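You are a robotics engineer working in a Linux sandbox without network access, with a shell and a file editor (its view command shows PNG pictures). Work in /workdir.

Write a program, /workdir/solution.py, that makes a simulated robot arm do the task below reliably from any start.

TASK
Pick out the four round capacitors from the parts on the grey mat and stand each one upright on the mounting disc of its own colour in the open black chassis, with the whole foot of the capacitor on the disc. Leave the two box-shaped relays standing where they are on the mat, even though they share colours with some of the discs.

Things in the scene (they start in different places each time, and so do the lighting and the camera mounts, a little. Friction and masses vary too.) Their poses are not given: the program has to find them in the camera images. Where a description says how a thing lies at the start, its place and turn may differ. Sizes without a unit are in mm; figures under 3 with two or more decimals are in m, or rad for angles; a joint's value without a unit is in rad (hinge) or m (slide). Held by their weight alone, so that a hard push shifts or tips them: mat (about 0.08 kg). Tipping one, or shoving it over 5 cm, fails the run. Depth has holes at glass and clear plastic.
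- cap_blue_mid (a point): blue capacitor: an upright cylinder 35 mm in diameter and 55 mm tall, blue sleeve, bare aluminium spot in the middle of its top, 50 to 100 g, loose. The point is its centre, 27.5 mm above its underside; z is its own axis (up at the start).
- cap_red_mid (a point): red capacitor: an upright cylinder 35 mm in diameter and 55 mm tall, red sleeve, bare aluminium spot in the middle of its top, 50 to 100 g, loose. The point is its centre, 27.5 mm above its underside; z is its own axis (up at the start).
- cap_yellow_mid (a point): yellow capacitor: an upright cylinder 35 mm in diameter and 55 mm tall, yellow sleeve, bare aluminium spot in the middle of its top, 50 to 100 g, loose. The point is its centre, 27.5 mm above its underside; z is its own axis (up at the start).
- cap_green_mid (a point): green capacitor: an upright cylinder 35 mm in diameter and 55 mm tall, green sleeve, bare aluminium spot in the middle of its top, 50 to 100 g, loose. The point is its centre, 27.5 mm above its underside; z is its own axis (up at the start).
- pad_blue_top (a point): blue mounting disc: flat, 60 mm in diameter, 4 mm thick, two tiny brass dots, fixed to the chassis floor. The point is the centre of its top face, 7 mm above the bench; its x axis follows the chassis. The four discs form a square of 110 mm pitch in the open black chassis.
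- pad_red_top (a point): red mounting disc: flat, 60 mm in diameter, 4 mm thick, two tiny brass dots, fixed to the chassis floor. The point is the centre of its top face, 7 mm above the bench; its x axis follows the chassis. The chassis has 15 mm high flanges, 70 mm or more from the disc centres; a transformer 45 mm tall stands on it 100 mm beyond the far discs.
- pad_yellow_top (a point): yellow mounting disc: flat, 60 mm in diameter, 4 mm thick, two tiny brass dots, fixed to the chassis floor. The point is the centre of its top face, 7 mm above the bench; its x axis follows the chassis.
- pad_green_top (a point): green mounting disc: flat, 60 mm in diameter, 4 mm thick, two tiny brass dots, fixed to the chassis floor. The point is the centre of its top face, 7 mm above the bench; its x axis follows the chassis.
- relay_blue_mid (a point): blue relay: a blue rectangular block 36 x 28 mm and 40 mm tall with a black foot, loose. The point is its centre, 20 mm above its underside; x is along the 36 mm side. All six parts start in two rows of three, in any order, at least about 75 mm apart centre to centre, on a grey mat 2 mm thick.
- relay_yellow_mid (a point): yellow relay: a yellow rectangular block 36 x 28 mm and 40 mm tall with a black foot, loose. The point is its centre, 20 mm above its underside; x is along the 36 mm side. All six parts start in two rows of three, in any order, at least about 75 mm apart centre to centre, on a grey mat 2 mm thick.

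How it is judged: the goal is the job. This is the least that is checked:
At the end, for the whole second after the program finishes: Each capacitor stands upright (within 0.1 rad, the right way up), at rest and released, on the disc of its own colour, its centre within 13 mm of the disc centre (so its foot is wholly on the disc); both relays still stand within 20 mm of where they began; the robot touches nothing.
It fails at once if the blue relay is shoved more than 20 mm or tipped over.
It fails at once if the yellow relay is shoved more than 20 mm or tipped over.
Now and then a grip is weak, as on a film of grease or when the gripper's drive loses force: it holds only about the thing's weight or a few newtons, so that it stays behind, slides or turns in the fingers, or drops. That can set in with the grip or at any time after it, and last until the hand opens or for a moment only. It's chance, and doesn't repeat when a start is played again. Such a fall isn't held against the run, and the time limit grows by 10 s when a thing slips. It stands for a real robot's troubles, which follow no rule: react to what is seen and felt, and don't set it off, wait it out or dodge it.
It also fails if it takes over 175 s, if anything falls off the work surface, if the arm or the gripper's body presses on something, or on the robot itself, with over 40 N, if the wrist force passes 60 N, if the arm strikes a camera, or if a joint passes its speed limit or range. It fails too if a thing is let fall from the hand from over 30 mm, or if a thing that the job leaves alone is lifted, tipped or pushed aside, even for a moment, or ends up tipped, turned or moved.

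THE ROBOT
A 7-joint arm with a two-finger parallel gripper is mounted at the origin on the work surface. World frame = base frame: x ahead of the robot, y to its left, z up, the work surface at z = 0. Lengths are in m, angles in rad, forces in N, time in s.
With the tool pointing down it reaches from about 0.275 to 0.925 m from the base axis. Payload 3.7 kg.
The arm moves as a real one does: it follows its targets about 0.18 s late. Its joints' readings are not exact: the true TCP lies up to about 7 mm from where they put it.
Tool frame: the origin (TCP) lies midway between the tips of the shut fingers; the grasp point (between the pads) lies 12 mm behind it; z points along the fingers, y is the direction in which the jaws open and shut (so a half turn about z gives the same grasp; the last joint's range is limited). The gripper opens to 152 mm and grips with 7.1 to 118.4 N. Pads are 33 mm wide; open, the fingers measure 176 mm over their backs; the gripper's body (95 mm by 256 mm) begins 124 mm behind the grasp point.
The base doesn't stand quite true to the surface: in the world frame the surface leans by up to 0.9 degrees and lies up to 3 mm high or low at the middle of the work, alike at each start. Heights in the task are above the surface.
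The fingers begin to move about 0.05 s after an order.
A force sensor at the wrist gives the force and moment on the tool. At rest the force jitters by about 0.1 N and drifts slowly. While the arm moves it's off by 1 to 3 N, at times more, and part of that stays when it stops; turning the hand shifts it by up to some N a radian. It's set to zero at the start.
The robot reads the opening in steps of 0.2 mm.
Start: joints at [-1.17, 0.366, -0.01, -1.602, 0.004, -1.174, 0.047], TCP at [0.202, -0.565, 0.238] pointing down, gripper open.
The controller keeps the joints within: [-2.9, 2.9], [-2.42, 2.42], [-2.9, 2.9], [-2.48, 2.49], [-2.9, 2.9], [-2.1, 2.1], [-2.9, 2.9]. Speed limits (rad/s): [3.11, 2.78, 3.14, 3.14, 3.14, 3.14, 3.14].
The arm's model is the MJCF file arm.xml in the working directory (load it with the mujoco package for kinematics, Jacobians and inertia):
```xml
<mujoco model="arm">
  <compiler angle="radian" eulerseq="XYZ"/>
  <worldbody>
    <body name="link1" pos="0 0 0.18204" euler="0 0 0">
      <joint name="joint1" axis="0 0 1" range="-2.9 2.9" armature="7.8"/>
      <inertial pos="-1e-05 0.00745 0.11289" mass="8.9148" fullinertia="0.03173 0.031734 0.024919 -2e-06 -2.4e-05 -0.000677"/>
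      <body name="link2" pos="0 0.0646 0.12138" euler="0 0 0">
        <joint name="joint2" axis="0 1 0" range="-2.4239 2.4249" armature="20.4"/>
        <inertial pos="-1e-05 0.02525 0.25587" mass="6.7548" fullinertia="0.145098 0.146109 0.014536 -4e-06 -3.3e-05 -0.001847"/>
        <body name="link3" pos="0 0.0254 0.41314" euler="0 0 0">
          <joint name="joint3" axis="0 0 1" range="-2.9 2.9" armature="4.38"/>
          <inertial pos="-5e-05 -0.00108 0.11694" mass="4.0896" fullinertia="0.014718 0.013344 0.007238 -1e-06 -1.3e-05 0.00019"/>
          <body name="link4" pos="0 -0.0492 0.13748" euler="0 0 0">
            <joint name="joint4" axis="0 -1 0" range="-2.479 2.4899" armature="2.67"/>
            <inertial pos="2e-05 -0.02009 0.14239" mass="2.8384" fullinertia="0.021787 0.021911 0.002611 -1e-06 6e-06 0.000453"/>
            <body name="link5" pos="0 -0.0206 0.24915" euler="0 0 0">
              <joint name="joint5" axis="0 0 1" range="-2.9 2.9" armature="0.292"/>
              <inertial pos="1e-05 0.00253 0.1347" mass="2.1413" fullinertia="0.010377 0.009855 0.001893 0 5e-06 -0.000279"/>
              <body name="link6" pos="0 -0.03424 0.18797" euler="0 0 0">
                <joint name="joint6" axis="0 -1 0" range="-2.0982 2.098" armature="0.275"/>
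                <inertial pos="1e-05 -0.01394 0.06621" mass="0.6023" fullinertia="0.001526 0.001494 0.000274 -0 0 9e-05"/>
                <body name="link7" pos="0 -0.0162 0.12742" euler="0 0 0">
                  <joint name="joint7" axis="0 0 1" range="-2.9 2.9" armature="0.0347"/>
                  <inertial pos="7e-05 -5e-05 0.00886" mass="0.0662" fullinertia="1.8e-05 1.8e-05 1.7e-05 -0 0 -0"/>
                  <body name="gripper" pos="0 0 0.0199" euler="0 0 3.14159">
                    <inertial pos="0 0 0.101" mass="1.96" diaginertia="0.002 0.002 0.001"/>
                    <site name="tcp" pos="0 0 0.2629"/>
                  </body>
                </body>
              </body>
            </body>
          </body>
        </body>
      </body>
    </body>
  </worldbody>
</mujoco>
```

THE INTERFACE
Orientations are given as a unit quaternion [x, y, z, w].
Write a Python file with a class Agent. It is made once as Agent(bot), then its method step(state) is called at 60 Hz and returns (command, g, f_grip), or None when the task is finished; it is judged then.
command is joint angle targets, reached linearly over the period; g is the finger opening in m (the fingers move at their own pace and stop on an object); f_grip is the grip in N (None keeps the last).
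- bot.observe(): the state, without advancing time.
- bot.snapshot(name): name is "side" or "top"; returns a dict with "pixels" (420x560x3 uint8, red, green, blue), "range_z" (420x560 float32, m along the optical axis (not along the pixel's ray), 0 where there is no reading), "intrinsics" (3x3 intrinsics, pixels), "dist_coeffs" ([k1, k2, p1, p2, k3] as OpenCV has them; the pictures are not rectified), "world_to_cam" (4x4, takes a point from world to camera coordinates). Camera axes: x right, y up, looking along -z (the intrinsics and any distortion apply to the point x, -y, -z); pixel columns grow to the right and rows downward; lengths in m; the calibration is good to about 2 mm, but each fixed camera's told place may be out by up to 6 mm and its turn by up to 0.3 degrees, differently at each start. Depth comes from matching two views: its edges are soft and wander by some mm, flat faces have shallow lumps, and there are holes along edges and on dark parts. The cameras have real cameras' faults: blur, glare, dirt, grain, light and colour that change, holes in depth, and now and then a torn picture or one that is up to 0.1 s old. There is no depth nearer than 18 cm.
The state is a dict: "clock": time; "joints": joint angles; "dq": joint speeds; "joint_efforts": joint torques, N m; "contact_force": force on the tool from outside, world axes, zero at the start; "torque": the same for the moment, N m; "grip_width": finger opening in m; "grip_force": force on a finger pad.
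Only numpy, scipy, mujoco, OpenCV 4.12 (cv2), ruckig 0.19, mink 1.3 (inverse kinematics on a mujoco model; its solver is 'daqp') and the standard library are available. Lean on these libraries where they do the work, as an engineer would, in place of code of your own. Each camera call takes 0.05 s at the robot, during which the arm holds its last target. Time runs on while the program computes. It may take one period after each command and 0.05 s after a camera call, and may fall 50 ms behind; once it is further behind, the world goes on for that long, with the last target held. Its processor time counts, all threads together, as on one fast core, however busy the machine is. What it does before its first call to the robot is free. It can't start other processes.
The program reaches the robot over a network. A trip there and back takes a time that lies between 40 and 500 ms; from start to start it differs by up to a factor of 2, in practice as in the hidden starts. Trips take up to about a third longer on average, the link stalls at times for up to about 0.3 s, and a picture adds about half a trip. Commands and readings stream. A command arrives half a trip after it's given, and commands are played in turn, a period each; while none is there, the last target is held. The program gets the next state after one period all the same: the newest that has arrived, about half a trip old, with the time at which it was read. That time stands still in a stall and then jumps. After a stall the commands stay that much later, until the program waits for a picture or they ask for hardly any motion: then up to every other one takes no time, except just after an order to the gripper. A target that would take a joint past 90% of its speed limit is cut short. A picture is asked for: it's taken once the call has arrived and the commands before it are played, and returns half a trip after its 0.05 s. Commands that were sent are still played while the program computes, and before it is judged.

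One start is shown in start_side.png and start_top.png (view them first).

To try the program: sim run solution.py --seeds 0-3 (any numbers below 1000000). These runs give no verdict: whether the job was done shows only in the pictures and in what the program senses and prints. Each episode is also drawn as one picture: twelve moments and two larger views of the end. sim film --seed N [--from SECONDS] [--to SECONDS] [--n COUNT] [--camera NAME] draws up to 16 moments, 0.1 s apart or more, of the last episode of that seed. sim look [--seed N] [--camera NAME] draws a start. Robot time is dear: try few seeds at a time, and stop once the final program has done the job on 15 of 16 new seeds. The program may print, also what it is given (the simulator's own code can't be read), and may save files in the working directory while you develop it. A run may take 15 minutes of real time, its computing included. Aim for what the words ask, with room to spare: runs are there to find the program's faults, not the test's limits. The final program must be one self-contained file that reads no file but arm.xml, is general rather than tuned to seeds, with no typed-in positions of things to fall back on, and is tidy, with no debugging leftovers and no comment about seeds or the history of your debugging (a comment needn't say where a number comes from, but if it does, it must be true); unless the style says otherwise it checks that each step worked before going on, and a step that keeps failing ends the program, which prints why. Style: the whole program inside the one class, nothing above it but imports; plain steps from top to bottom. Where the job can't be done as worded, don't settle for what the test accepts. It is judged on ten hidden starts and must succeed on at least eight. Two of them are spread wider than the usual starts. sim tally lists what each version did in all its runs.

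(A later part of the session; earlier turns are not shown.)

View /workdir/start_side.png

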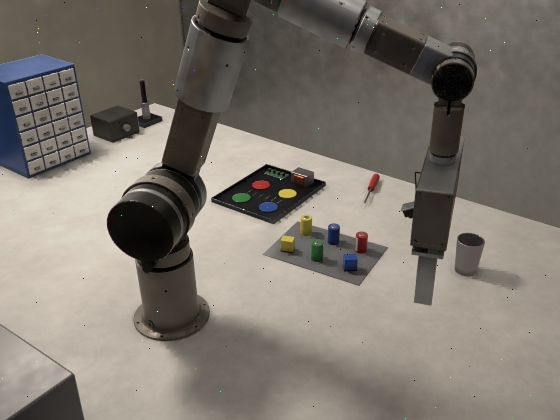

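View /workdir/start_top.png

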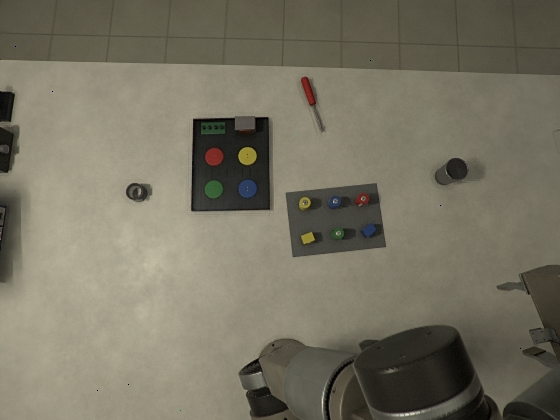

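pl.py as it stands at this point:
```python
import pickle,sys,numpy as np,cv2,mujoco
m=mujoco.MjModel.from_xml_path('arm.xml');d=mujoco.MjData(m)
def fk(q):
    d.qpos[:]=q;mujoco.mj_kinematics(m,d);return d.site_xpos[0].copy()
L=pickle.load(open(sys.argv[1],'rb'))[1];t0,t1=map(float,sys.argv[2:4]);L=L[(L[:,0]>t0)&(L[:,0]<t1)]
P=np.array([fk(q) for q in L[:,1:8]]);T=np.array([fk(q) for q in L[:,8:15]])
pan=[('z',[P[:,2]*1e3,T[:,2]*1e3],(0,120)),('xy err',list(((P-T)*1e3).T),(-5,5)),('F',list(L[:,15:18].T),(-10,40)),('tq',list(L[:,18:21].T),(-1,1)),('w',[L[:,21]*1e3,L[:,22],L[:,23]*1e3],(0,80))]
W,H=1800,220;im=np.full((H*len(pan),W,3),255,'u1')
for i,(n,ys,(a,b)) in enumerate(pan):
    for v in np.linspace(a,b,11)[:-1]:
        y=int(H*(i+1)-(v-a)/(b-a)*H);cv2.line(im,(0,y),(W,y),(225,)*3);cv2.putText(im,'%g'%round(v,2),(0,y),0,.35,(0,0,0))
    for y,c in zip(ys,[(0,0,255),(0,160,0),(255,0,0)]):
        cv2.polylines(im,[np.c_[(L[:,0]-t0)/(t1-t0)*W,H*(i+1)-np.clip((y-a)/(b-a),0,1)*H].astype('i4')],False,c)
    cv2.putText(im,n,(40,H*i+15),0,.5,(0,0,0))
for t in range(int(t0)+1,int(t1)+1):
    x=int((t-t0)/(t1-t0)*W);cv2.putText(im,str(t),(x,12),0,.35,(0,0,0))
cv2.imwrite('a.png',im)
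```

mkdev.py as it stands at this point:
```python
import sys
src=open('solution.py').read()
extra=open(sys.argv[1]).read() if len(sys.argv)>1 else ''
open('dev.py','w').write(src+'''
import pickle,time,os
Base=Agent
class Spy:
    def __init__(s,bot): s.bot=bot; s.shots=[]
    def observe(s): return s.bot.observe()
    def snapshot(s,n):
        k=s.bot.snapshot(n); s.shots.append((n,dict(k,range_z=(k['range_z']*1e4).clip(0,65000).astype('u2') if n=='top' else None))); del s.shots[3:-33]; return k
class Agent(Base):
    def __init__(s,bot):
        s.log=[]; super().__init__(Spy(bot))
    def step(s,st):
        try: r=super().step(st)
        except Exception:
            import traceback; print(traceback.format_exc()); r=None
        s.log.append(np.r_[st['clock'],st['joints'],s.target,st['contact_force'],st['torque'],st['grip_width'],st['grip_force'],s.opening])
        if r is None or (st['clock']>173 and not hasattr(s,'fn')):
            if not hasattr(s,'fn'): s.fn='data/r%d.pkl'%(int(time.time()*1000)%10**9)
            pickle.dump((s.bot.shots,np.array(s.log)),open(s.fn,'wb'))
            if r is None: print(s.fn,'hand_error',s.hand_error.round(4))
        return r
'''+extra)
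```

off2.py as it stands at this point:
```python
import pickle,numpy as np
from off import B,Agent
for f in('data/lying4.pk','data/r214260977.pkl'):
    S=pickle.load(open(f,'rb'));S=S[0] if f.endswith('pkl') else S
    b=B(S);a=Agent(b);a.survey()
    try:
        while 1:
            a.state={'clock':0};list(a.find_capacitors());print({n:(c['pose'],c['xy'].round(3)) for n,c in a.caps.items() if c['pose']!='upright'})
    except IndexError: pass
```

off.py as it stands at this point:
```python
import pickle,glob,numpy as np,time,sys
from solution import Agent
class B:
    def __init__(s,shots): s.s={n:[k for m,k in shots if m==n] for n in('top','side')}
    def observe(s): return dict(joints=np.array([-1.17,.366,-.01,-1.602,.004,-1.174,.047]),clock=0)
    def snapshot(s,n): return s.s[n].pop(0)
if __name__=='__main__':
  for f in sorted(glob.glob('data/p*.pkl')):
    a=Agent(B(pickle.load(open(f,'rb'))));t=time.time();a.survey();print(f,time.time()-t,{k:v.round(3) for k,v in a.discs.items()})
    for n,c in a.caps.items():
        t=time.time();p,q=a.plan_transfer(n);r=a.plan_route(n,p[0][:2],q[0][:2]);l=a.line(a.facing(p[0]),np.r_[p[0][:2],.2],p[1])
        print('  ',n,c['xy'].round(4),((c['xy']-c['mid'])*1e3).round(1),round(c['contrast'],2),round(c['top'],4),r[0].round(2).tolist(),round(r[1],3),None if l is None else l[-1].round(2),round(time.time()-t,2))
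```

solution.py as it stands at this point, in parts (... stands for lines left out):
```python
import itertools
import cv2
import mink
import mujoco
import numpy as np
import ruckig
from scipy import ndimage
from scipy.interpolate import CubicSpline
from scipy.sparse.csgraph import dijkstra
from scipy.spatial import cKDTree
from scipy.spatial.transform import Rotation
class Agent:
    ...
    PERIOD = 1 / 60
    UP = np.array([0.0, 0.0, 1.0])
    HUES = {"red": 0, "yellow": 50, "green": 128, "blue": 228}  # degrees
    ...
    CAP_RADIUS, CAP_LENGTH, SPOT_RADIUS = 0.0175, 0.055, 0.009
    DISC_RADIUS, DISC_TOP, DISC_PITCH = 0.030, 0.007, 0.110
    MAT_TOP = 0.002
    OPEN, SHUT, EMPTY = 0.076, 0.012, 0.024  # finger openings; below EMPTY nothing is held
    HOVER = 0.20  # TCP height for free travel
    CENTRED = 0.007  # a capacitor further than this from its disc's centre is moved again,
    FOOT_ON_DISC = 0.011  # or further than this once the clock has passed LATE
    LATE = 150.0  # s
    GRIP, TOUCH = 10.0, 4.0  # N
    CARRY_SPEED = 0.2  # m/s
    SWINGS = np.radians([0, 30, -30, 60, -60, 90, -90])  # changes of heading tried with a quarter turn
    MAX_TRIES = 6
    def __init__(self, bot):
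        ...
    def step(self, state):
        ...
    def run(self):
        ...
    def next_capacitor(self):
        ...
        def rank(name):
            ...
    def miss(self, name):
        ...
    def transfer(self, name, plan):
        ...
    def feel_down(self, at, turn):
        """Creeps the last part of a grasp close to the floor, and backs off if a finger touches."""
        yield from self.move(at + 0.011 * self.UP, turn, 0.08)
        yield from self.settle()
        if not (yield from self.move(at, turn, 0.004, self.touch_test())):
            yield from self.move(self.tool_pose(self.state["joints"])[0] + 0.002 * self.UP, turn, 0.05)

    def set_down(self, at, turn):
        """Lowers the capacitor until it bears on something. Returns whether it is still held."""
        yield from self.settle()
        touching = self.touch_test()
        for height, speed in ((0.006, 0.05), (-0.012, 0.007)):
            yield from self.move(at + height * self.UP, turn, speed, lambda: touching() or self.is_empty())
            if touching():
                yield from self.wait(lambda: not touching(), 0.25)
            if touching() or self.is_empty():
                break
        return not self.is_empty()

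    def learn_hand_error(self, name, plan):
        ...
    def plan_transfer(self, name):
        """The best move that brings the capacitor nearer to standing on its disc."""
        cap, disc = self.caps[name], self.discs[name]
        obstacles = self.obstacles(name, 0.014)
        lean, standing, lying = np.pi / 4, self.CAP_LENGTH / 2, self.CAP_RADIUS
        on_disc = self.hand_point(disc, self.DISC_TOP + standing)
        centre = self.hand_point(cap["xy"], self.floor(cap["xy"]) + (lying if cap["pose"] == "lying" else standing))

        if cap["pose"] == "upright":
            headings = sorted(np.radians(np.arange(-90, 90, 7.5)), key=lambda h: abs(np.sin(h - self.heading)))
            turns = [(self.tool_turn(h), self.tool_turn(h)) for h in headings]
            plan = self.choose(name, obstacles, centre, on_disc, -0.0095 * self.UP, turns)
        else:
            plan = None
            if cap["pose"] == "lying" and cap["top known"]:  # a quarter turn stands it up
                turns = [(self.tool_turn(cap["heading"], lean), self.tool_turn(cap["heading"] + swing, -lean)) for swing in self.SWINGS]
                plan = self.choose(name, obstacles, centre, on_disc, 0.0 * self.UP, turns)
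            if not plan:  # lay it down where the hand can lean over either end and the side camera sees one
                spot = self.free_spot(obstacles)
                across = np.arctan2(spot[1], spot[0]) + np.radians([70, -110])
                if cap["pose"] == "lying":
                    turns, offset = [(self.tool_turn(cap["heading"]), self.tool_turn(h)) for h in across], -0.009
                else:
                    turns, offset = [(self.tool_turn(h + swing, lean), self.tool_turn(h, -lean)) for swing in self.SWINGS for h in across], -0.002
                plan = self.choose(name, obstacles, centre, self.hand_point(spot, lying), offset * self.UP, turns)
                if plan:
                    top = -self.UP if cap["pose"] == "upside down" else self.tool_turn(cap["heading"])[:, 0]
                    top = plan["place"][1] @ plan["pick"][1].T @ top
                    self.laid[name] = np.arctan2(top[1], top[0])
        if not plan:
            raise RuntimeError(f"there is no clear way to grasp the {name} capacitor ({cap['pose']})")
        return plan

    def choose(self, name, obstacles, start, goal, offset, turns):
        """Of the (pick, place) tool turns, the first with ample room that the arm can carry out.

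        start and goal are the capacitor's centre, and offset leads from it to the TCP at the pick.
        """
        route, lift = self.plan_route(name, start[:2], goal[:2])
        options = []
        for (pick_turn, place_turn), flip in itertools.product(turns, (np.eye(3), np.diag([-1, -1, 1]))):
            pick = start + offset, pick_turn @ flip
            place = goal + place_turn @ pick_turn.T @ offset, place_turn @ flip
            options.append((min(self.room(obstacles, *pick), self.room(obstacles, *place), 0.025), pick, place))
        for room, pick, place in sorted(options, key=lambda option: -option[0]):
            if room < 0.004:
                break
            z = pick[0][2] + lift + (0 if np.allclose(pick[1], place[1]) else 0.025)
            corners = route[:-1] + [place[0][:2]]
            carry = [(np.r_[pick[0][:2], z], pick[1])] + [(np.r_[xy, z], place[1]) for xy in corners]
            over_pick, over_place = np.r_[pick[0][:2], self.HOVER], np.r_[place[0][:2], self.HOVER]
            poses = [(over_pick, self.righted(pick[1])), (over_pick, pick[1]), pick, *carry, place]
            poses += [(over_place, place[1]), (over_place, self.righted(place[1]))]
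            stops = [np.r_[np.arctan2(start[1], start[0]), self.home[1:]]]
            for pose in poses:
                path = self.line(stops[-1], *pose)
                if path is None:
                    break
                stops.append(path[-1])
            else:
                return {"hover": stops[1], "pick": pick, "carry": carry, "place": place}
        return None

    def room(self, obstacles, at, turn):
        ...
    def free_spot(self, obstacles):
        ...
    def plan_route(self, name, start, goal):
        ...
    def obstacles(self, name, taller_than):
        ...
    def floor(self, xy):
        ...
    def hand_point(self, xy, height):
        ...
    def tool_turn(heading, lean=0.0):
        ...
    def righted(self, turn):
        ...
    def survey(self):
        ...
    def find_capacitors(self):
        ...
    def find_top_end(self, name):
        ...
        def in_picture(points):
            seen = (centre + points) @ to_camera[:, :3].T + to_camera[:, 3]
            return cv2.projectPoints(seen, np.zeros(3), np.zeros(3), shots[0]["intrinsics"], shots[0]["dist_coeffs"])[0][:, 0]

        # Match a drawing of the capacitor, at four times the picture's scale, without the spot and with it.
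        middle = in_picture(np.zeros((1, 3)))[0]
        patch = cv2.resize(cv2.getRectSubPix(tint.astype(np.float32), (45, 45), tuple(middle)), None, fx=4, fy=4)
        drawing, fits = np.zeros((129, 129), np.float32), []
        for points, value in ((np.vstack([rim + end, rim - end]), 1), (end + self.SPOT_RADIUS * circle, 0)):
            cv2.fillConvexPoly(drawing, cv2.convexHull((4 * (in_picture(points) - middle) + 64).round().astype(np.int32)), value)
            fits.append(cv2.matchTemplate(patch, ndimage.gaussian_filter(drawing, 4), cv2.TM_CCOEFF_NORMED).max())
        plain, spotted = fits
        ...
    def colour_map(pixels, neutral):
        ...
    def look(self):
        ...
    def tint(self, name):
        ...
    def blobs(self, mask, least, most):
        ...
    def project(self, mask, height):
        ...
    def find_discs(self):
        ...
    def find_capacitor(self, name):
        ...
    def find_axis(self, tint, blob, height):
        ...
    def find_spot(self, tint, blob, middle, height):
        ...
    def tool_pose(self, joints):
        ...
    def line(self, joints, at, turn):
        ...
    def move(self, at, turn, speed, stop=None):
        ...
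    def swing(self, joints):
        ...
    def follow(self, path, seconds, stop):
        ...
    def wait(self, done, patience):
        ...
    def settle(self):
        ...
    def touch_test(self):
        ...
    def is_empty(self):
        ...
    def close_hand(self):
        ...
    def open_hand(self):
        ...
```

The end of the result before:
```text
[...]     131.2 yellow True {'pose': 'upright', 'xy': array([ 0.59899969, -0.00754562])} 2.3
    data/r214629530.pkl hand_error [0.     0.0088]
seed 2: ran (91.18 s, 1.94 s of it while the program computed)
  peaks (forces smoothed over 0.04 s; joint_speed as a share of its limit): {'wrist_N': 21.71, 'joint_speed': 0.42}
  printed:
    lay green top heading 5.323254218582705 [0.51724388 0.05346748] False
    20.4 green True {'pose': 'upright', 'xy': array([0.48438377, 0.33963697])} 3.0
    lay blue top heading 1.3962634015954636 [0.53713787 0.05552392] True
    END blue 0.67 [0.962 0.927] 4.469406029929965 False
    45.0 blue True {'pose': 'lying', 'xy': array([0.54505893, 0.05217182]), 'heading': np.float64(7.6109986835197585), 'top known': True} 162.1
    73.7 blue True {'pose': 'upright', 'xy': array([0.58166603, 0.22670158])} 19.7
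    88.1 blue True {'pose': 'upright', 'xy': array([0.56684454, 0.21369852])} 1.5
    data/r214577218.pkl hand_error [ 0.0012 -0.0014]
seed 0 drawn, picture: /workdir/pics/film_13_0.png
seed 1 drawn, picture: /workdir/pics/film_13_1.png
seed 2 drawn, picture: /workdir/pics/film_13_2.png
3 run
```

```bash
cd /workdir; python pl.py data/r214577218.pkl 28 90; cp a.png b.png; python - <<'E'
import pickle,numpy as np,cv2
S=pickle.load(open('data/r214629530.pkl','rb'))[0]
print(''.join(n[0] for n,_ in S))
s=[k for n,k in S if n=='side']
cv2.imwrite('a.png',np.hstack([cv2.resize(k['pixels'][140:260,200:320,::-1],None,fx=6,fy=6,interpolation=2) for k in (s[0],s[-1])]))
E
cat > x2.py <<'E'
    def run(s):
        s.survey(); print('bench',s.bench,'at middle',np.r_[s.middle,1]@s.bench)
        spot=s.free_spot(s.obstacles('red',.014)); at=s.hand_point(spot,np.float64(0))
        for lean in (0,np.pi/4):
            turn=s.tool_turn(1.4,lean)
            if not lean: yield from s.swing(s.line(np.r_[0,s.home[1:]],np.r_[at[:2],.2],turn)[-1])
            yield from s.move(np.r_[at[:2],.15],turn,.3)
            low=.0117 if lean else 0
            yield from s.move(at+(low+.009)*s.UP,turn,.2); yield from s.settle()
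            t=s.touch_test()
            yield from s.move(at+(low-.016)*s.UP,turn,.004,t)
            print('lean',lean,'touch',t(),(s.tool_pose(s.state['joints'])[0]-at)[2]-low,spot)
            yield from s.move(np.r_[at[:2],.15],turn,.3)
E
python mkdev.py x2.py; sim run dev.py --seeds 0-2
```

View /workdir/a.png

View /workdir/b.png

```text
tttsssttttttssstttttttttsssttttttttt
seed 0: ran (19.52 s, 0.36 s of it while the program computed)
  peaks (forces smoothed over 0.04 s; joint_speed as a share of its limit): {'wrist_N': 27.5, 'joint_speed': 0.42}
  printed:
    bench [-0.01498135  0.00431601  0.00536217] at middle -0.0022454918974276674
    lean 0 touch True -0.0035163388330627316 [0.45589894 0.0612875 ]
    lean 0.7853981633974483 touch True -0.004833634555128564 [0.45589894 0.0612875 ]
    data/r214670890.pkl hand_error [0. 0.]
seed 1: ran (19.12 s, 0.38 s of it while the program computed)
  peaks (forces smoothed over 0.04 s; joint_speed as a share of its limit): {'wrist_N': 17.64, 'joint_speed': 0.42}
  printed:
    bench [-0.01605487  0.00802388  0.0077661 ] at middle 0.0001312357158494131
    lean 0 touch True -0.003496775765934915 [0.40523311 0.11039078]
    lean 0.7853981633974483 touch True -0.00461907951919837 [0.40523311 0.11039078]
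    data/r214670796.pkl hand_error [0. 0.]
seed 2: ran (21.27 s, 0.36 s of it while the program computed)
  peaks (forces smoothed over 0.04 s; joint_speed as a share of its limit): {'wrist_N': 40.85, 'joint_speed': 0.42}
  printed:
    bench [-0.01120314  0.00353018  0.01082265] at middle 0.0048739098666430326
    lean 0 touch True -0.006137859696713245 [0.51724388 0.05346748]
    lean 0.7853981633974483 touch True -0.0068930987465752516 [0.51724388 0.05346748]
    data/r214671543.pkl hand_error [0. 0.]
seed 0 drawn, picture: /workdir/pics/film_16_0.png
seed 1 drawn, picture: /workdir/pics/film_16_1.png
seed 2 drawn, picture: /workdir/pics/film_16_2.png
3 run
```

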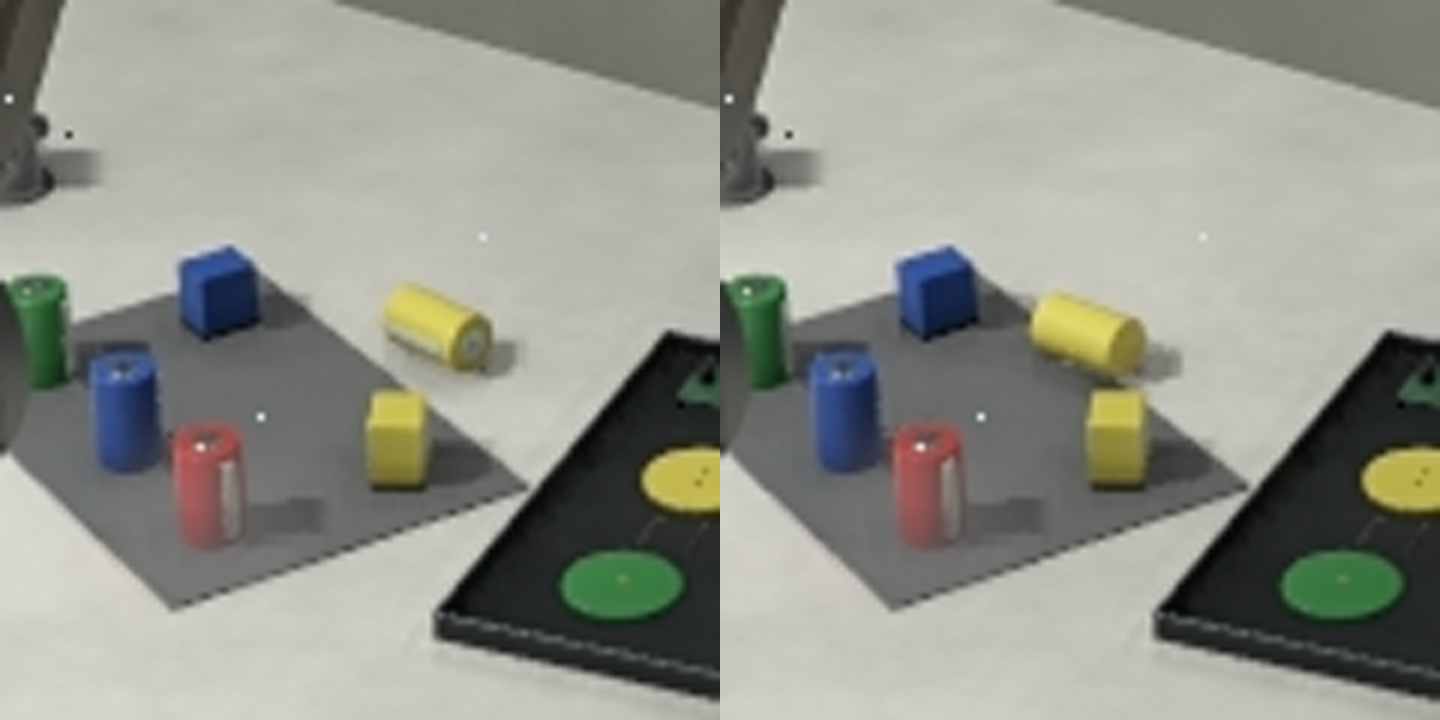

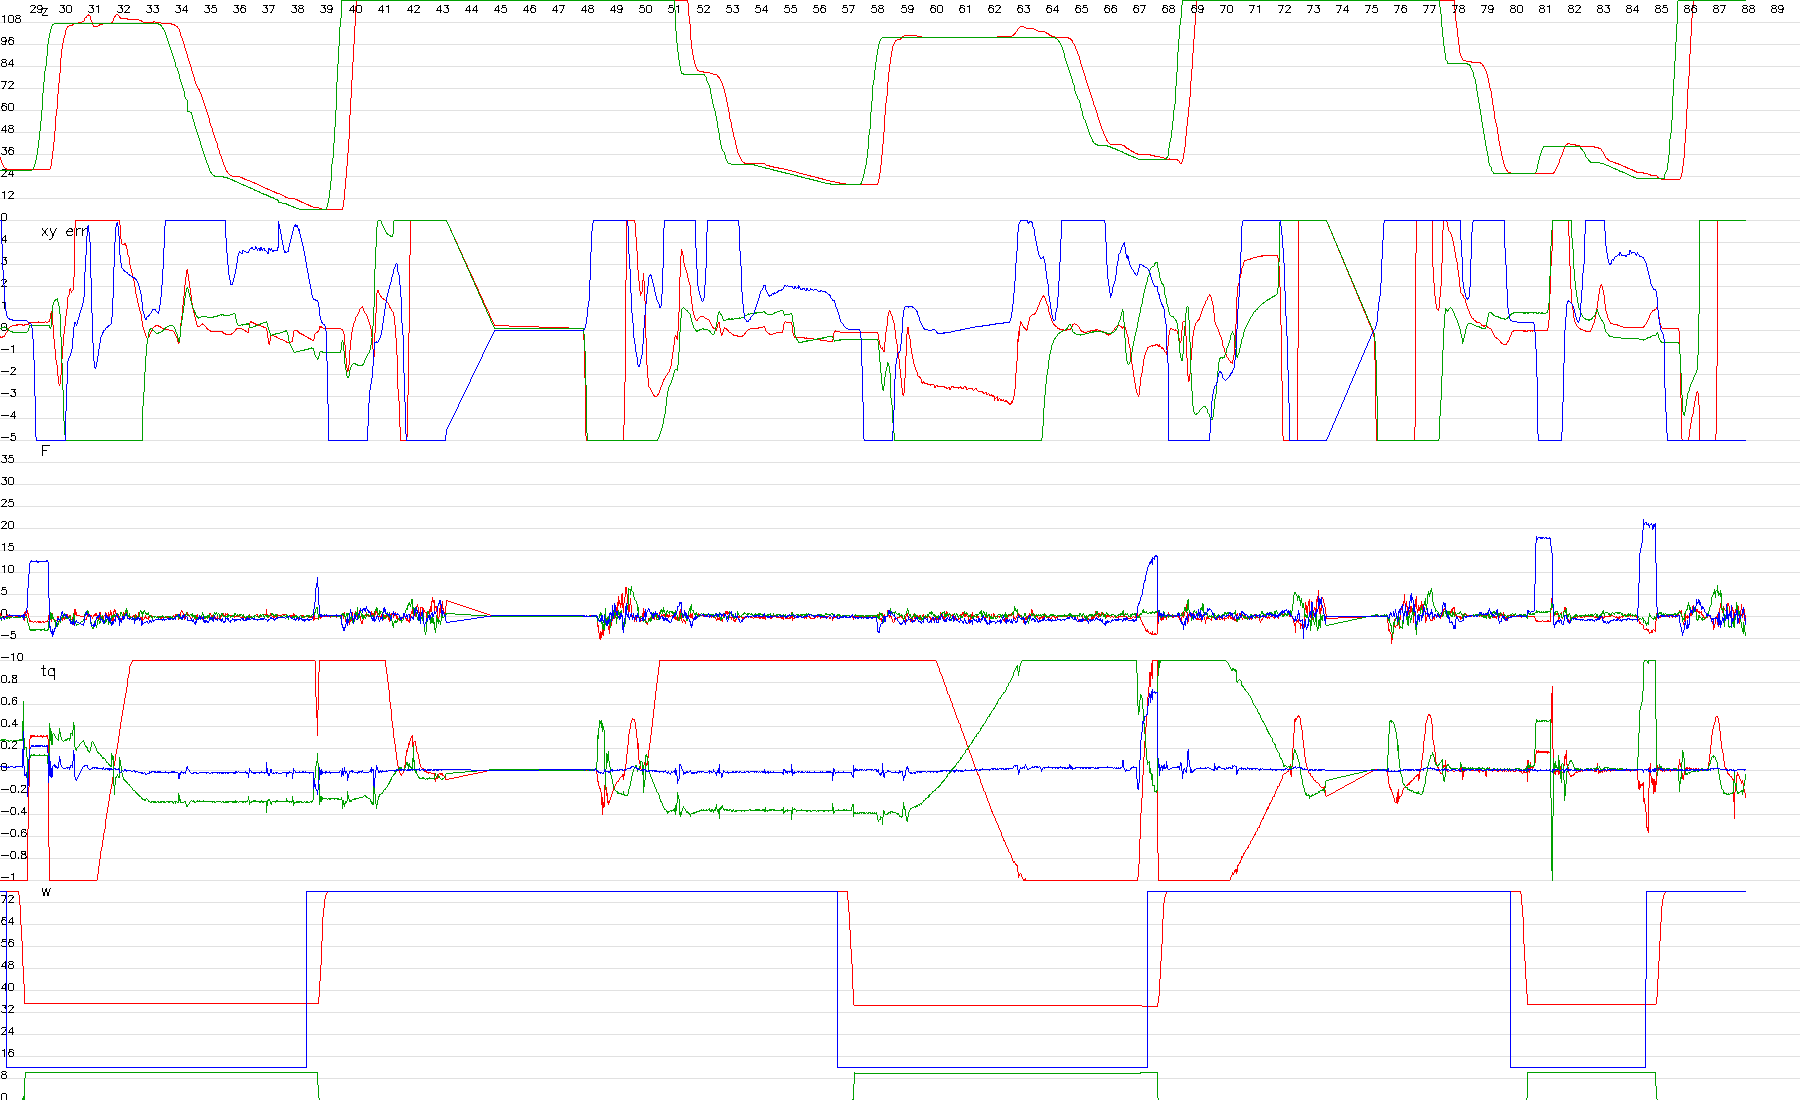

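```bash
cd /workdir; python - <<'E'
s=open('solution.py').read()
s=s.replace('''            fits.append(cv2.matchTemplate(patch, ndimage.gaussian_filter(drawing, 4), cv2.TM_CCOEFF_NORMED).max())
''','''            around = cv2.dilate(ndimage.binary_fill_holes(drawing).astype(np.float32), np.ones((17, 17)))
            fits.append(np.nanmax(cv2.matchTemplate(patch, ndimage.gaussian_filter(drawing, 4), cv2.TM_CCOEFF_NORMED, mask=around)))
''')
s=s.replace("on_disc, 0.0 * self.UP, turns","on_disc, -0.003 * self.UP, turns")
s=s.replace("at + 0.011 * self.UP, turn, 0.08","at + 0.010 * self.UP, turn, 0.08").replace("turn, 0.004, self.touch_test()","turn, 0.003, self.touch_test()")
s=s.replace("pick, *carry, place]","pick, *carry, (place[0] - self.OVERTRAVEL * self.UP, place[1])]")
s=s.replace("    CENTRED = ","    OVERTRAVEL = 0.012  # how far below the expected height a set-down feels for the floor\n    CENTRED = ")
s=s.replace('''        for height, speed in ((0.006, 0.05), (-0.012, 0.007)):''','''        doubt = 0.005 if turn[2, 2] < -0.99 else 0.014  # a quarter turn leaves the foot's height less sure
        for height, speed in ((doubt, 0.05), (-self.OVERTRAVEL, 0.006)):''')
open('solution.py','w').write(s)
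E
python off2.py | grep END; rm data/r2146*; python mkdev.py; sim run dev.py --seeds 10-17
```

```text
END red 0.75 [0.877 0.957] 4.263874813892185 True
END red 0.75 [0.876 0.957] 4.259469040417386 True
END yellow 0.76 [0.876 0.707] 4.1743235697619365 False
END red 0.76 [0.879 0.963] 4.225007920146986 True
END yellow 0.77 [0.86  0.677] 4.121088508345964 False
END green 0.58 [0.86  0.925] 4.571215263043172 True
END yellow 0.25 [0.848 0.857] -1.1033638523100238 None
END yellow 0.26 [0.918 0.935] -1.1126754485059764 None
END blue 0.19 [0.835 0.842] -1.0246606158165363 None
seed 10: ran (92.73 s, 2.09 s of it while the program computed)
  peaks (forces smoothed over 0.04 s; joint_speed as a share of its limit): {'wrist_N': 22.51, 'joint_speed': 0.42}
  printed:
    yellow: not in the fingers at 6.9 s
    yellow: upright, 570.2 mm from its disc's centre
    yellow: not in the fingers at 16.3 s
    yellow: upright, 570.0 mm from its disc's centre
    yellow: upright, 1.2 mm from its disc's centre
    blue: upright, 1.6 mm from its disc's centre
    red: upright, 1.1 mm from its disc's centre
    green: upright, 0.9 mm from its disc's centre
    All four capacitors stand on their discs (89.9 s).
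    data/r214813526.pkl hand_error [0.0019 0.0019]
seed 11: ran (74.34 s, 1.41 s of it while the program computed)
  peaks (forces smoothed over 0.04 s; joint_speed as a share of its limit): {'wrist_N': 19.48, 'joint_speed': 0.42}
  printed:
    red: upright, 1.3 mm from its disc's centre
    yellow: upright, 1.0 mm from its disc's centre
    blue: upright, 1.0 mm from its disc's centre
    green: upright, 0.5 mm from its disc's centre
    All four capacitors stand on their discs (71.3 s).
    data/r214780572.pkl hand_error [-0.0001  0.0005]
seed 12: ran (84.63 s, 1.74 s of it while the program computed)
  peaks (forces smoothed over 0.04 s; joint_speed as a share of its limit): {'wrist_N': 23.13, 'joint_speed': 0.42}
  printed:
    red: upright, 2.1 mm from its disc's centre
    blue: upright, 1.7 mm from its disc's centre
    green: upright, 0.5 mm from its disc's centre
    yellow: not in the fingers at 62.4 s
    yellow: upright, 450.4 mm from its disc's centre
    yellow: upright, 1.4 mm from its disc's centre
    All four capacitors stand on their discs (82.0 s).
    data/r214795017.pkl hand_error [0.0019 0.0023]
seed 13: ran (68.33 s, 1.42 s of it while the program computed)
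  peaks (forces smoothed over 0.04 s; joint_speed as a share of its limit): {'wrist_N': 20.73, 'joint_speed': 0.42}
  printed:
    blue: upright, 1.8 mm from its disc's centre
    red: upright, 2.3 mm from its disc's centre
    yellow: upright, 1.7 mm from its disc's centre
    green: upright, 1.5 mm from its disc's centre
    All four capacitors stand on their discs (65.5 s).
    data/r214787076.pkl hand_error [ 0.0011 -0.0023]
seed 14: ran (74.72 s, 1.35 s of it while the program computed)
  peaks (forces smoothed over 0.04 s; joint_speed as a share of its limit): {'wrist_N': 23.58, 'joint_speed': 0.42}
  printed:
    blue: upright, 3.2 mm from its disc's centre
    yellow: upright, 2.5 mm from its disc's centre
    red: upright, 1.4 mm from its disc's centre
    green: upright, 1.8 mm from its disc's centre
    All four capacitors stand on their discs (71.5 s).
    data/r214844067.pkl hand_error [0.0008 0.0048]
seed 15: ran (70.71 s, 1.38 s of it while the program computed)
  peaks (forces smoothed over 0.04 s; joint_speed as a share of its limit): {'wrist_N': 21.47, 'joint_speed': 0.42}
  printed:
    green: upright, 1.9 mm from its disc's centre
    red: upright, 1.2 mm from its disc's centre
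    yellow: upright, 0.5 mm from its disc's centre
    blue: upright, 1.1 mm from its disc's centre
    All four capacitors stand on their discs (68.1 s).
    data/r214847616.pkl hand_error [-0.0008  0.0019]
seed 16: ran (75.42 s, 1.51 s of it while the program computed)
  peaks (forces smoothed over 0.04 s; joint_speed as a share of its limit): {'wrist_N': 21.91, 'joint_speed': 0.42}
  printed:
    green: upright, 6.3 mm from its disc's centre
    yellow: upright, 1.8 mm from its disc's centre
    blue: upright, 3.2 mm from its disc's centre
    red: upright, 2.0 mm from its disc's centre
    All four capacitors stand on their discs (72.8 s).
    data/r214860195.pkl hand_error [ 0.0029 -0.0038]
seed 17: ran (84.98 s, 1.62 s of it while the program computed)
  peaks (forces smoothed over 0.04 s; joint_speed as a share of its limit): {'wrist_N': 20.66, 'joint_speed': 0.42}
  printed:
    yellow: upright, 7.2 mm from its disc's centre
    green: upright, 2.2 mm from its disc's centre
    blue: upright, 1.9 mm from its disc's centre
    red: upright, 1.3 mm from its disc's centre
    yellow: upright, 0.7 mm from its disc's centre
    All four capacitors stand on their discs (82.4 s).
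    data/r214886950.pkl hand_error [-0.0011  0.0053]
seed 10 drawn, picture: /workdir/pics/film_24_10.png
seed 11 drawn, picture: /workdir/pics/film_24_11.png
seed 12 drawn, picture: /workdir/pics/film_24_12.png
seed 13 drawn, picture: /workdir/pics/film_24_13.png
seed 14 drawn, picture: /workdir/pics/film_24_14.png
seed 15 drawn, picture: /workdir/pics/film_24_15.png
seed 16 drawn, picture: /workdir/pics/film_24_16.png
seed 17 drawn, picture: /workdir/pics/film_24_17.png
8 run
```

```bash
cd /workdir; python pl.py data/r214813526.pkl 0 40; cp a.png b.png; python pl.py data/r214795017.pkl 50 80
cat > gs.py <<'E'
import pickle,glob,numpy as np,sys
for f in sys.argv[1:]:
    L=pickle.load(open(f,'rb'))[1];c=L[:,23]<.05;e=np.flatnonzero(np.diff(c.astype(int)))
    o=[]
    for a,b in zip(e[::2],e[1::2]):
        s=L[a:b];g=s[(s[:,21]<.036)&(s[:,21]>.03)];g=g[g[:,0]>g[0,0]+.08] if len(g) else g
        o.append('%.0f:%s'%(s[0,0],'none' if not len(g) else 'F%.1f w%.1f-%.1f'%(g[:,22].min(),g[:,21].min()*1e3,g[:,21].max()*1e3)))
    print(f,o)
E
python gs.py data/r2147* data/r2148*
```

View /workdir/b.png

View /workdir/pics/film_24_12.png

```text
data/r214780572.pkl ['6:F10.0 w34.7-34.7', '24:F10.0 w34.7-34.7', '43:F10.0 w34.7-34.7', '59:F10.0 w34.7-34.7']
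data/r214787076.pkl ['6:F10.0 w34.7-34.7', '23:F4.2 w34.7-35.0', '38:F10.0 w34.7-34.7', '56:F10.0 w34.7-34.7']
data/r214795017.pkl ['6:F6.7 w34.7-34.7', '25:F9.9 w34.7-34.7', '43:F9.9 w34.7-34.7', '61:F0.0 w31.3-35.0', '72:F9.9 w34.7-34.7']
data/r214813526.pkl ['5:F0.3 w33.8-35.0', '15:F2.4 w34.7-35.0', '24:F10.0 w34.7-34.7', '44:F10.0 w34.7-34.7', '62:F10.0 w34.7-34.7', '78:F10.0 w34.7-34.7']
data/r214844067.pkl ['6:F10.0 w34.7-34.7', '23:F10.0 w34.7-34.7', '43:F10.0 w34.7-34.7', '59:F10.0 w34.7-34.7']
data/r214847616.pkl ['5:F10.0 w34.7-34.7', '23:F10.0 w34.7-34.7', '41:F10.0 w34.7-34.7', '58:F10.0 w34.7-34.7']
data/r214860195.pkl ['6:F10.0 w34.7-34.7', '26:F10.0 w34.7-34.7', '42:F10.0 w34.7-34.7', '61:F10.0 w34.7-34.7']
data/r214886950.pkl ['5:F10.0 w34.7-34.7', '23:F10.0 w34.7-34.7', '42:F10.0 w34.7-34.7', '59:F10.0 w34.7-34.7', '75:F10.0 w34.7-34.7']
```

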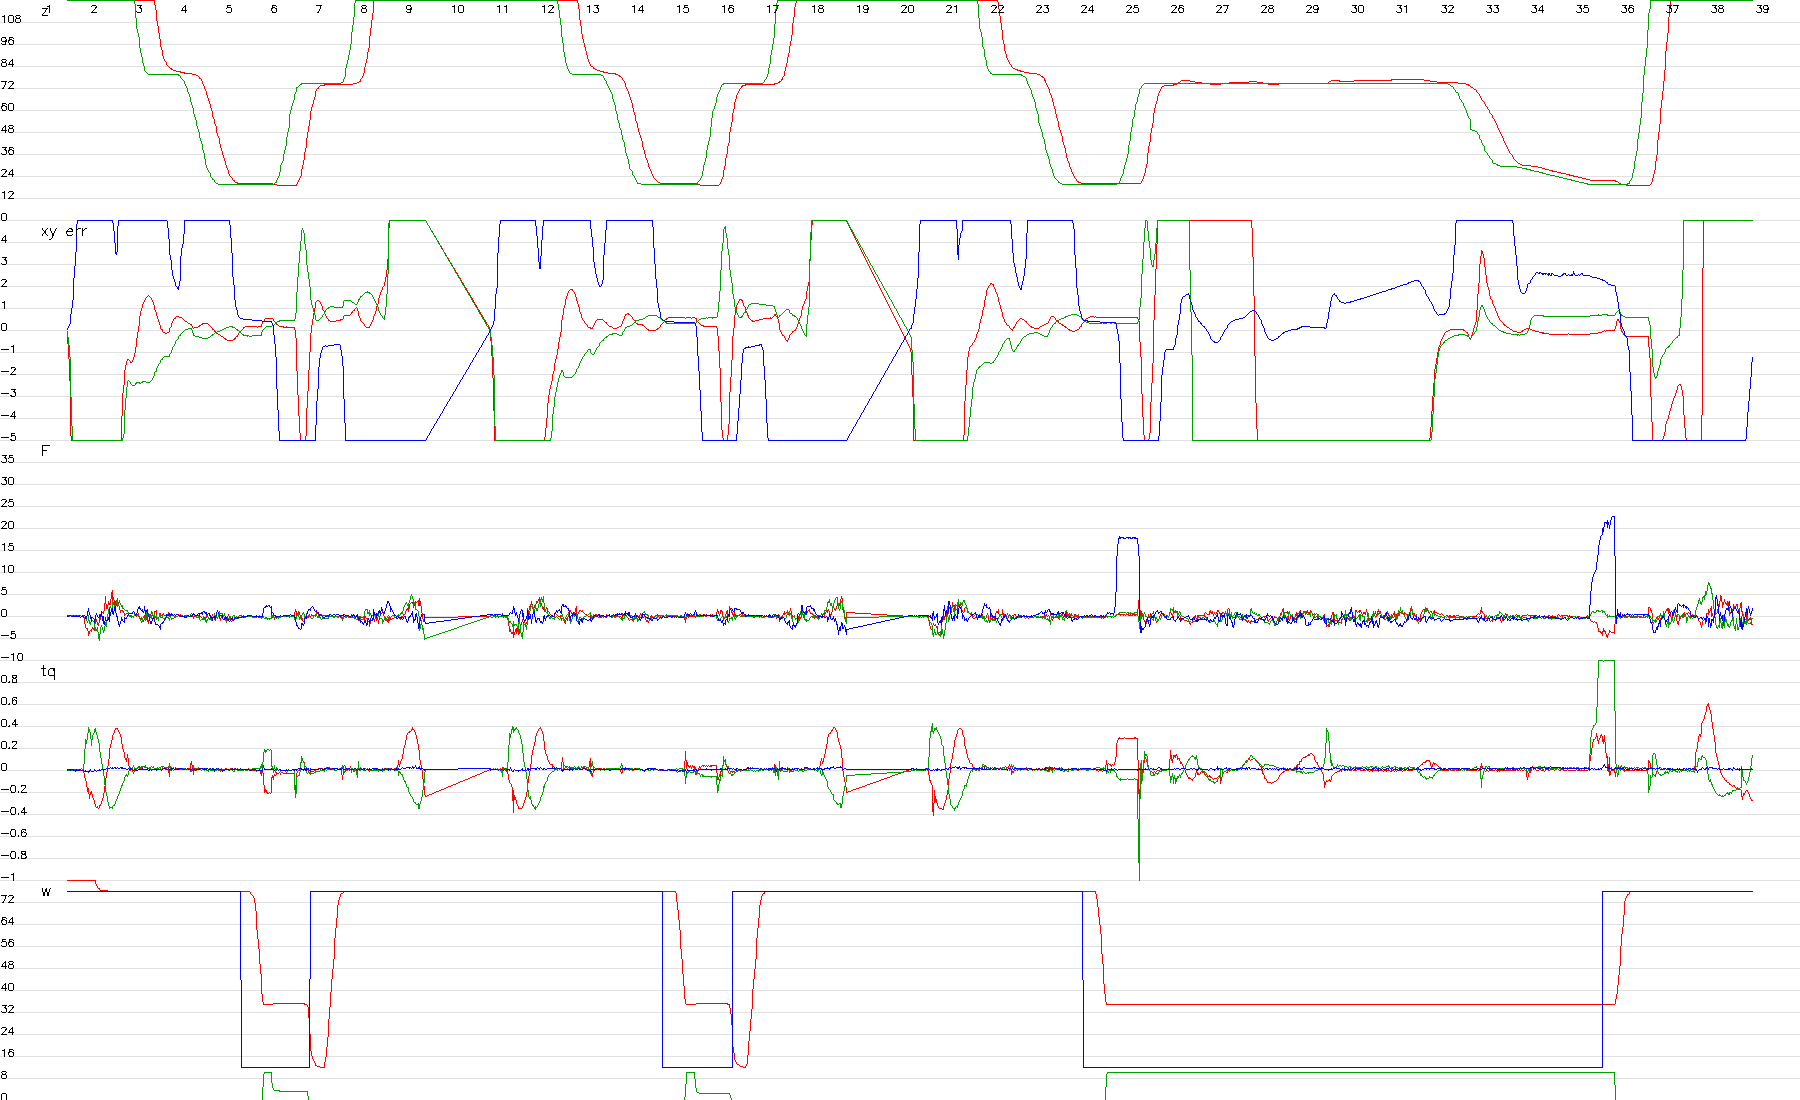

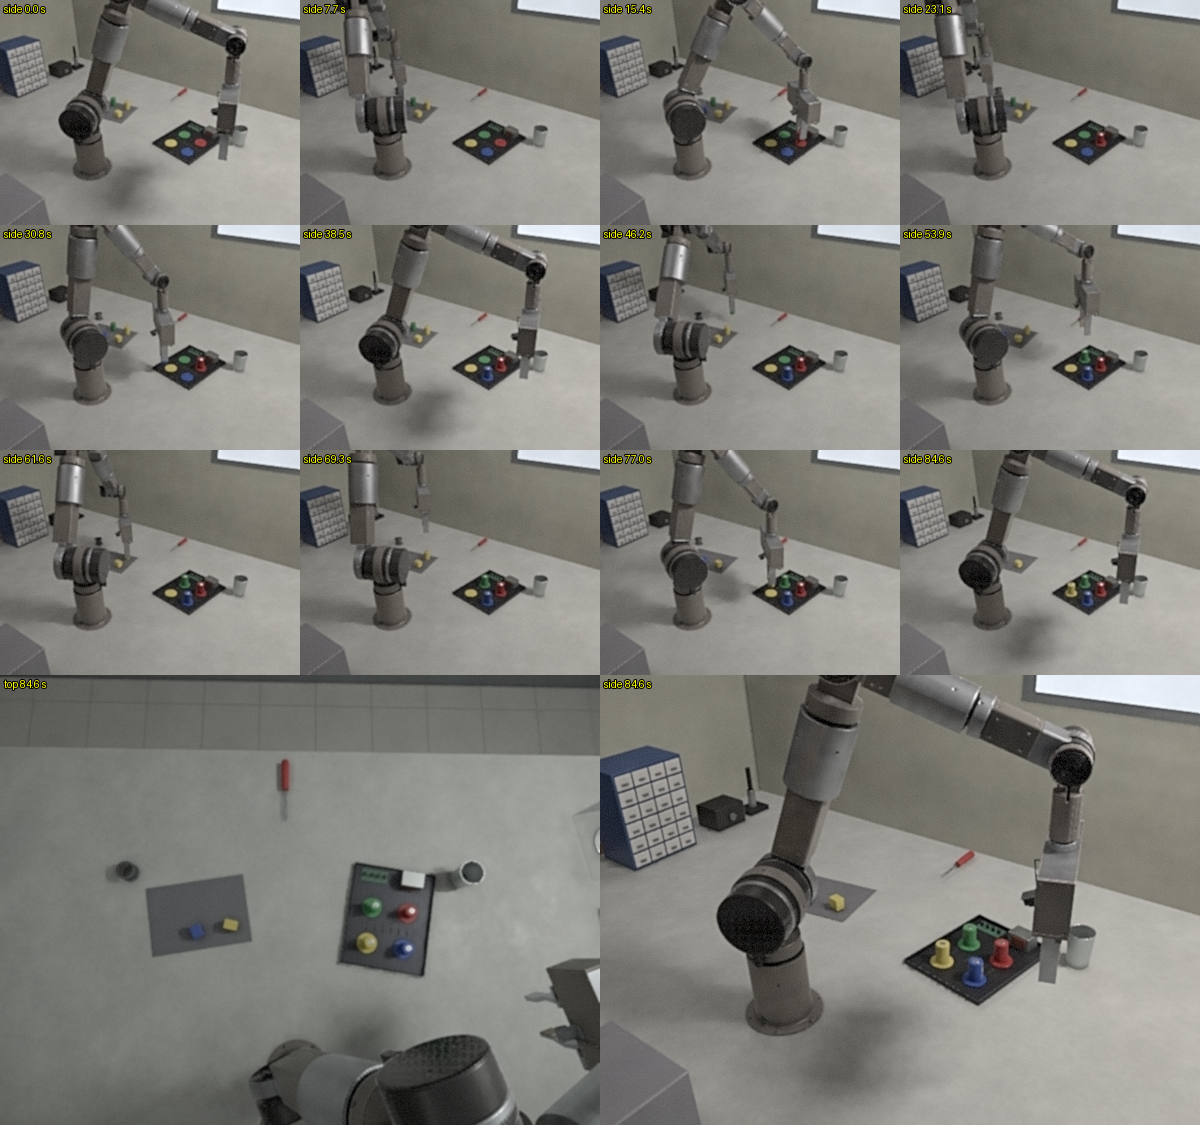

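```bash
cd /workdir; cat > off3.py <<'E'
import pickle,glob,numpy as np,sys
from off import B,Agent
from scipy import ndimage
for f in sys.argv[1:]:
    S=pickle.load(open(f,'rb'));S=S[0] if isinstance(S,tuple) else S
    S=[(n,dict(k,range_z=k['range_z'].astype('f4')/1e4) if k['range_z'].dtype=='u2' else k) for n,k in S if n=='top']
    a=Agent(B(S));a.survey();o=[]
    for n,c in a.caps.items():
        z=ndimage.gaussian_filter(a.chroma*np.exp(-1j*np.radians(a.HUES[n])),.8)
        m=c['mask'];t=a.tint(n)[0]
        xy,p=a.find_spot(t/(a.brightness+.2),m,c['xy'],.057)
        d=np.linalg.norm(a.points[...,:2]-a.discs[n],axis=-1)<.02
        o.append('%s %3d %.2f %3.0f p%.2f| %.2f %3.0f'%(n[0],m.sum(),np.median(abs(z[m])),np.degrees(np.angle(z[m].mean())),p,abs(z[d].mean()),np.degrees(np.angle(z[d].mean()))))
    print('  '.join(o))
E
python off3.py data/p*.pkl data/r2147* data/r2148*
```

```text
r 124 0.35  -1 p0.76| 0.60   1  y 128 0.32  -4 p0.72| 0.59  -0  g 110 0.21  -4 p0.69| 0.43   2  b 126 0.24   6 p0.55| 0.49  -2
r 135 0.37   2 p0.73| 0.60   2  y 117 0.38   7 p0.49| 0.60   6  g 132 0.18 -12 p0.60| 0.30  -5  b 136 0.31  -1 p0.69| 0.46  -2
r 125 0.23   0 p0.67| 0.46  -0  y 142 0.38   2 p0.61| 0.57   2  g 111 0.07  14 p0.76| 0.33  -1  b 135 0.33   0 p0.72| 0.41   1
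r 111 0.34   0 p0.70| 0.59   4  y 133 0.36  -2 p0.55| 0.65  -2  g 124 0.19  -1 p0.58| 0.30 -13  b 115 0.28  -2 p0.67| 0.43   1
r 117 0.34   1 p0.79| 0.56   1  y 127 0.33   2 p0.59| 0.52   4  g 110 0.18 -10 p0.65| 0.31  -1  b 117 0.27   3 p0.62| 0.46  -1
r 125 0.31   3 p0.76| 0.56   2  y 121 0.35  -3 p0.61| 0.55  -0  g 129 0.15   6 p0.70| 0.32   0  b 147 0.22   0 p0.74| 0.46  -1
r 119 0.26  -5 p0.76| 0.26   2  y 124 0.31   5 p0.55| 0.33   6  g 114 0.16  -8 p0.72| 0.22  -2  b 126 0.25   2 p0.73| 0.34  -1
r 111 0.36   2 p0.74| 0.62   3  y 130 0.32  -1 p0.67| 0.58  -1  g 126 0.18  -1 p0.65| 0.30  -3  b 129 0.27  -2 p0.71| 0.42  -2
r 157 0.35  -1 p0.75| 0.55   4  y 112 0.38   3 p0.60| 0.68   4  g 142 0.20   1 p0.67| 0.36  -3  b 139 0.28  -1 p0.74| 0.43   1
r 124 0.35   4 p0.83| 0.62   2  y 133 0.33   9 p0.69| 0.66   7  g 122 0.20  -4 p0.73| 0.32  -1  b 147 0.28  -3 p0.74| 0.54  -2
r 113 0.35   2 p0.75| 0.57   2  y 117 0.35  -3 p0.64| 0.58  -5  g 130 0.20   2 p0.70| 0.32  -4  b 133 0.29  -4 p0.65| 0.41  -0
r 128 0.29   1 p0.75| 0.55   2  y 128 0.28   6 p0.73| 0.58   5  g 111 0.16  -4 p0.75| 0.25  -5  b 123 0.25   3 p0.62| 0.49   0
r 108 0.40  -1 p0.69| 0.69   3  y 120 0.38   3 p0.53| 0.68   5  g 125 0.19  -3 p0.69| 0.34  -1  b 138 0.32   2 p0.68| 0.59  -1
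r 131 0.36   1 p0.77| 0.63   2  y 153 0.32  -0 p0.66| 0.58  -1  g 114 0.21  -1 p0.67| 0.36  -2  b 128 0.28  -2 p0.70| 0.41  -2
```

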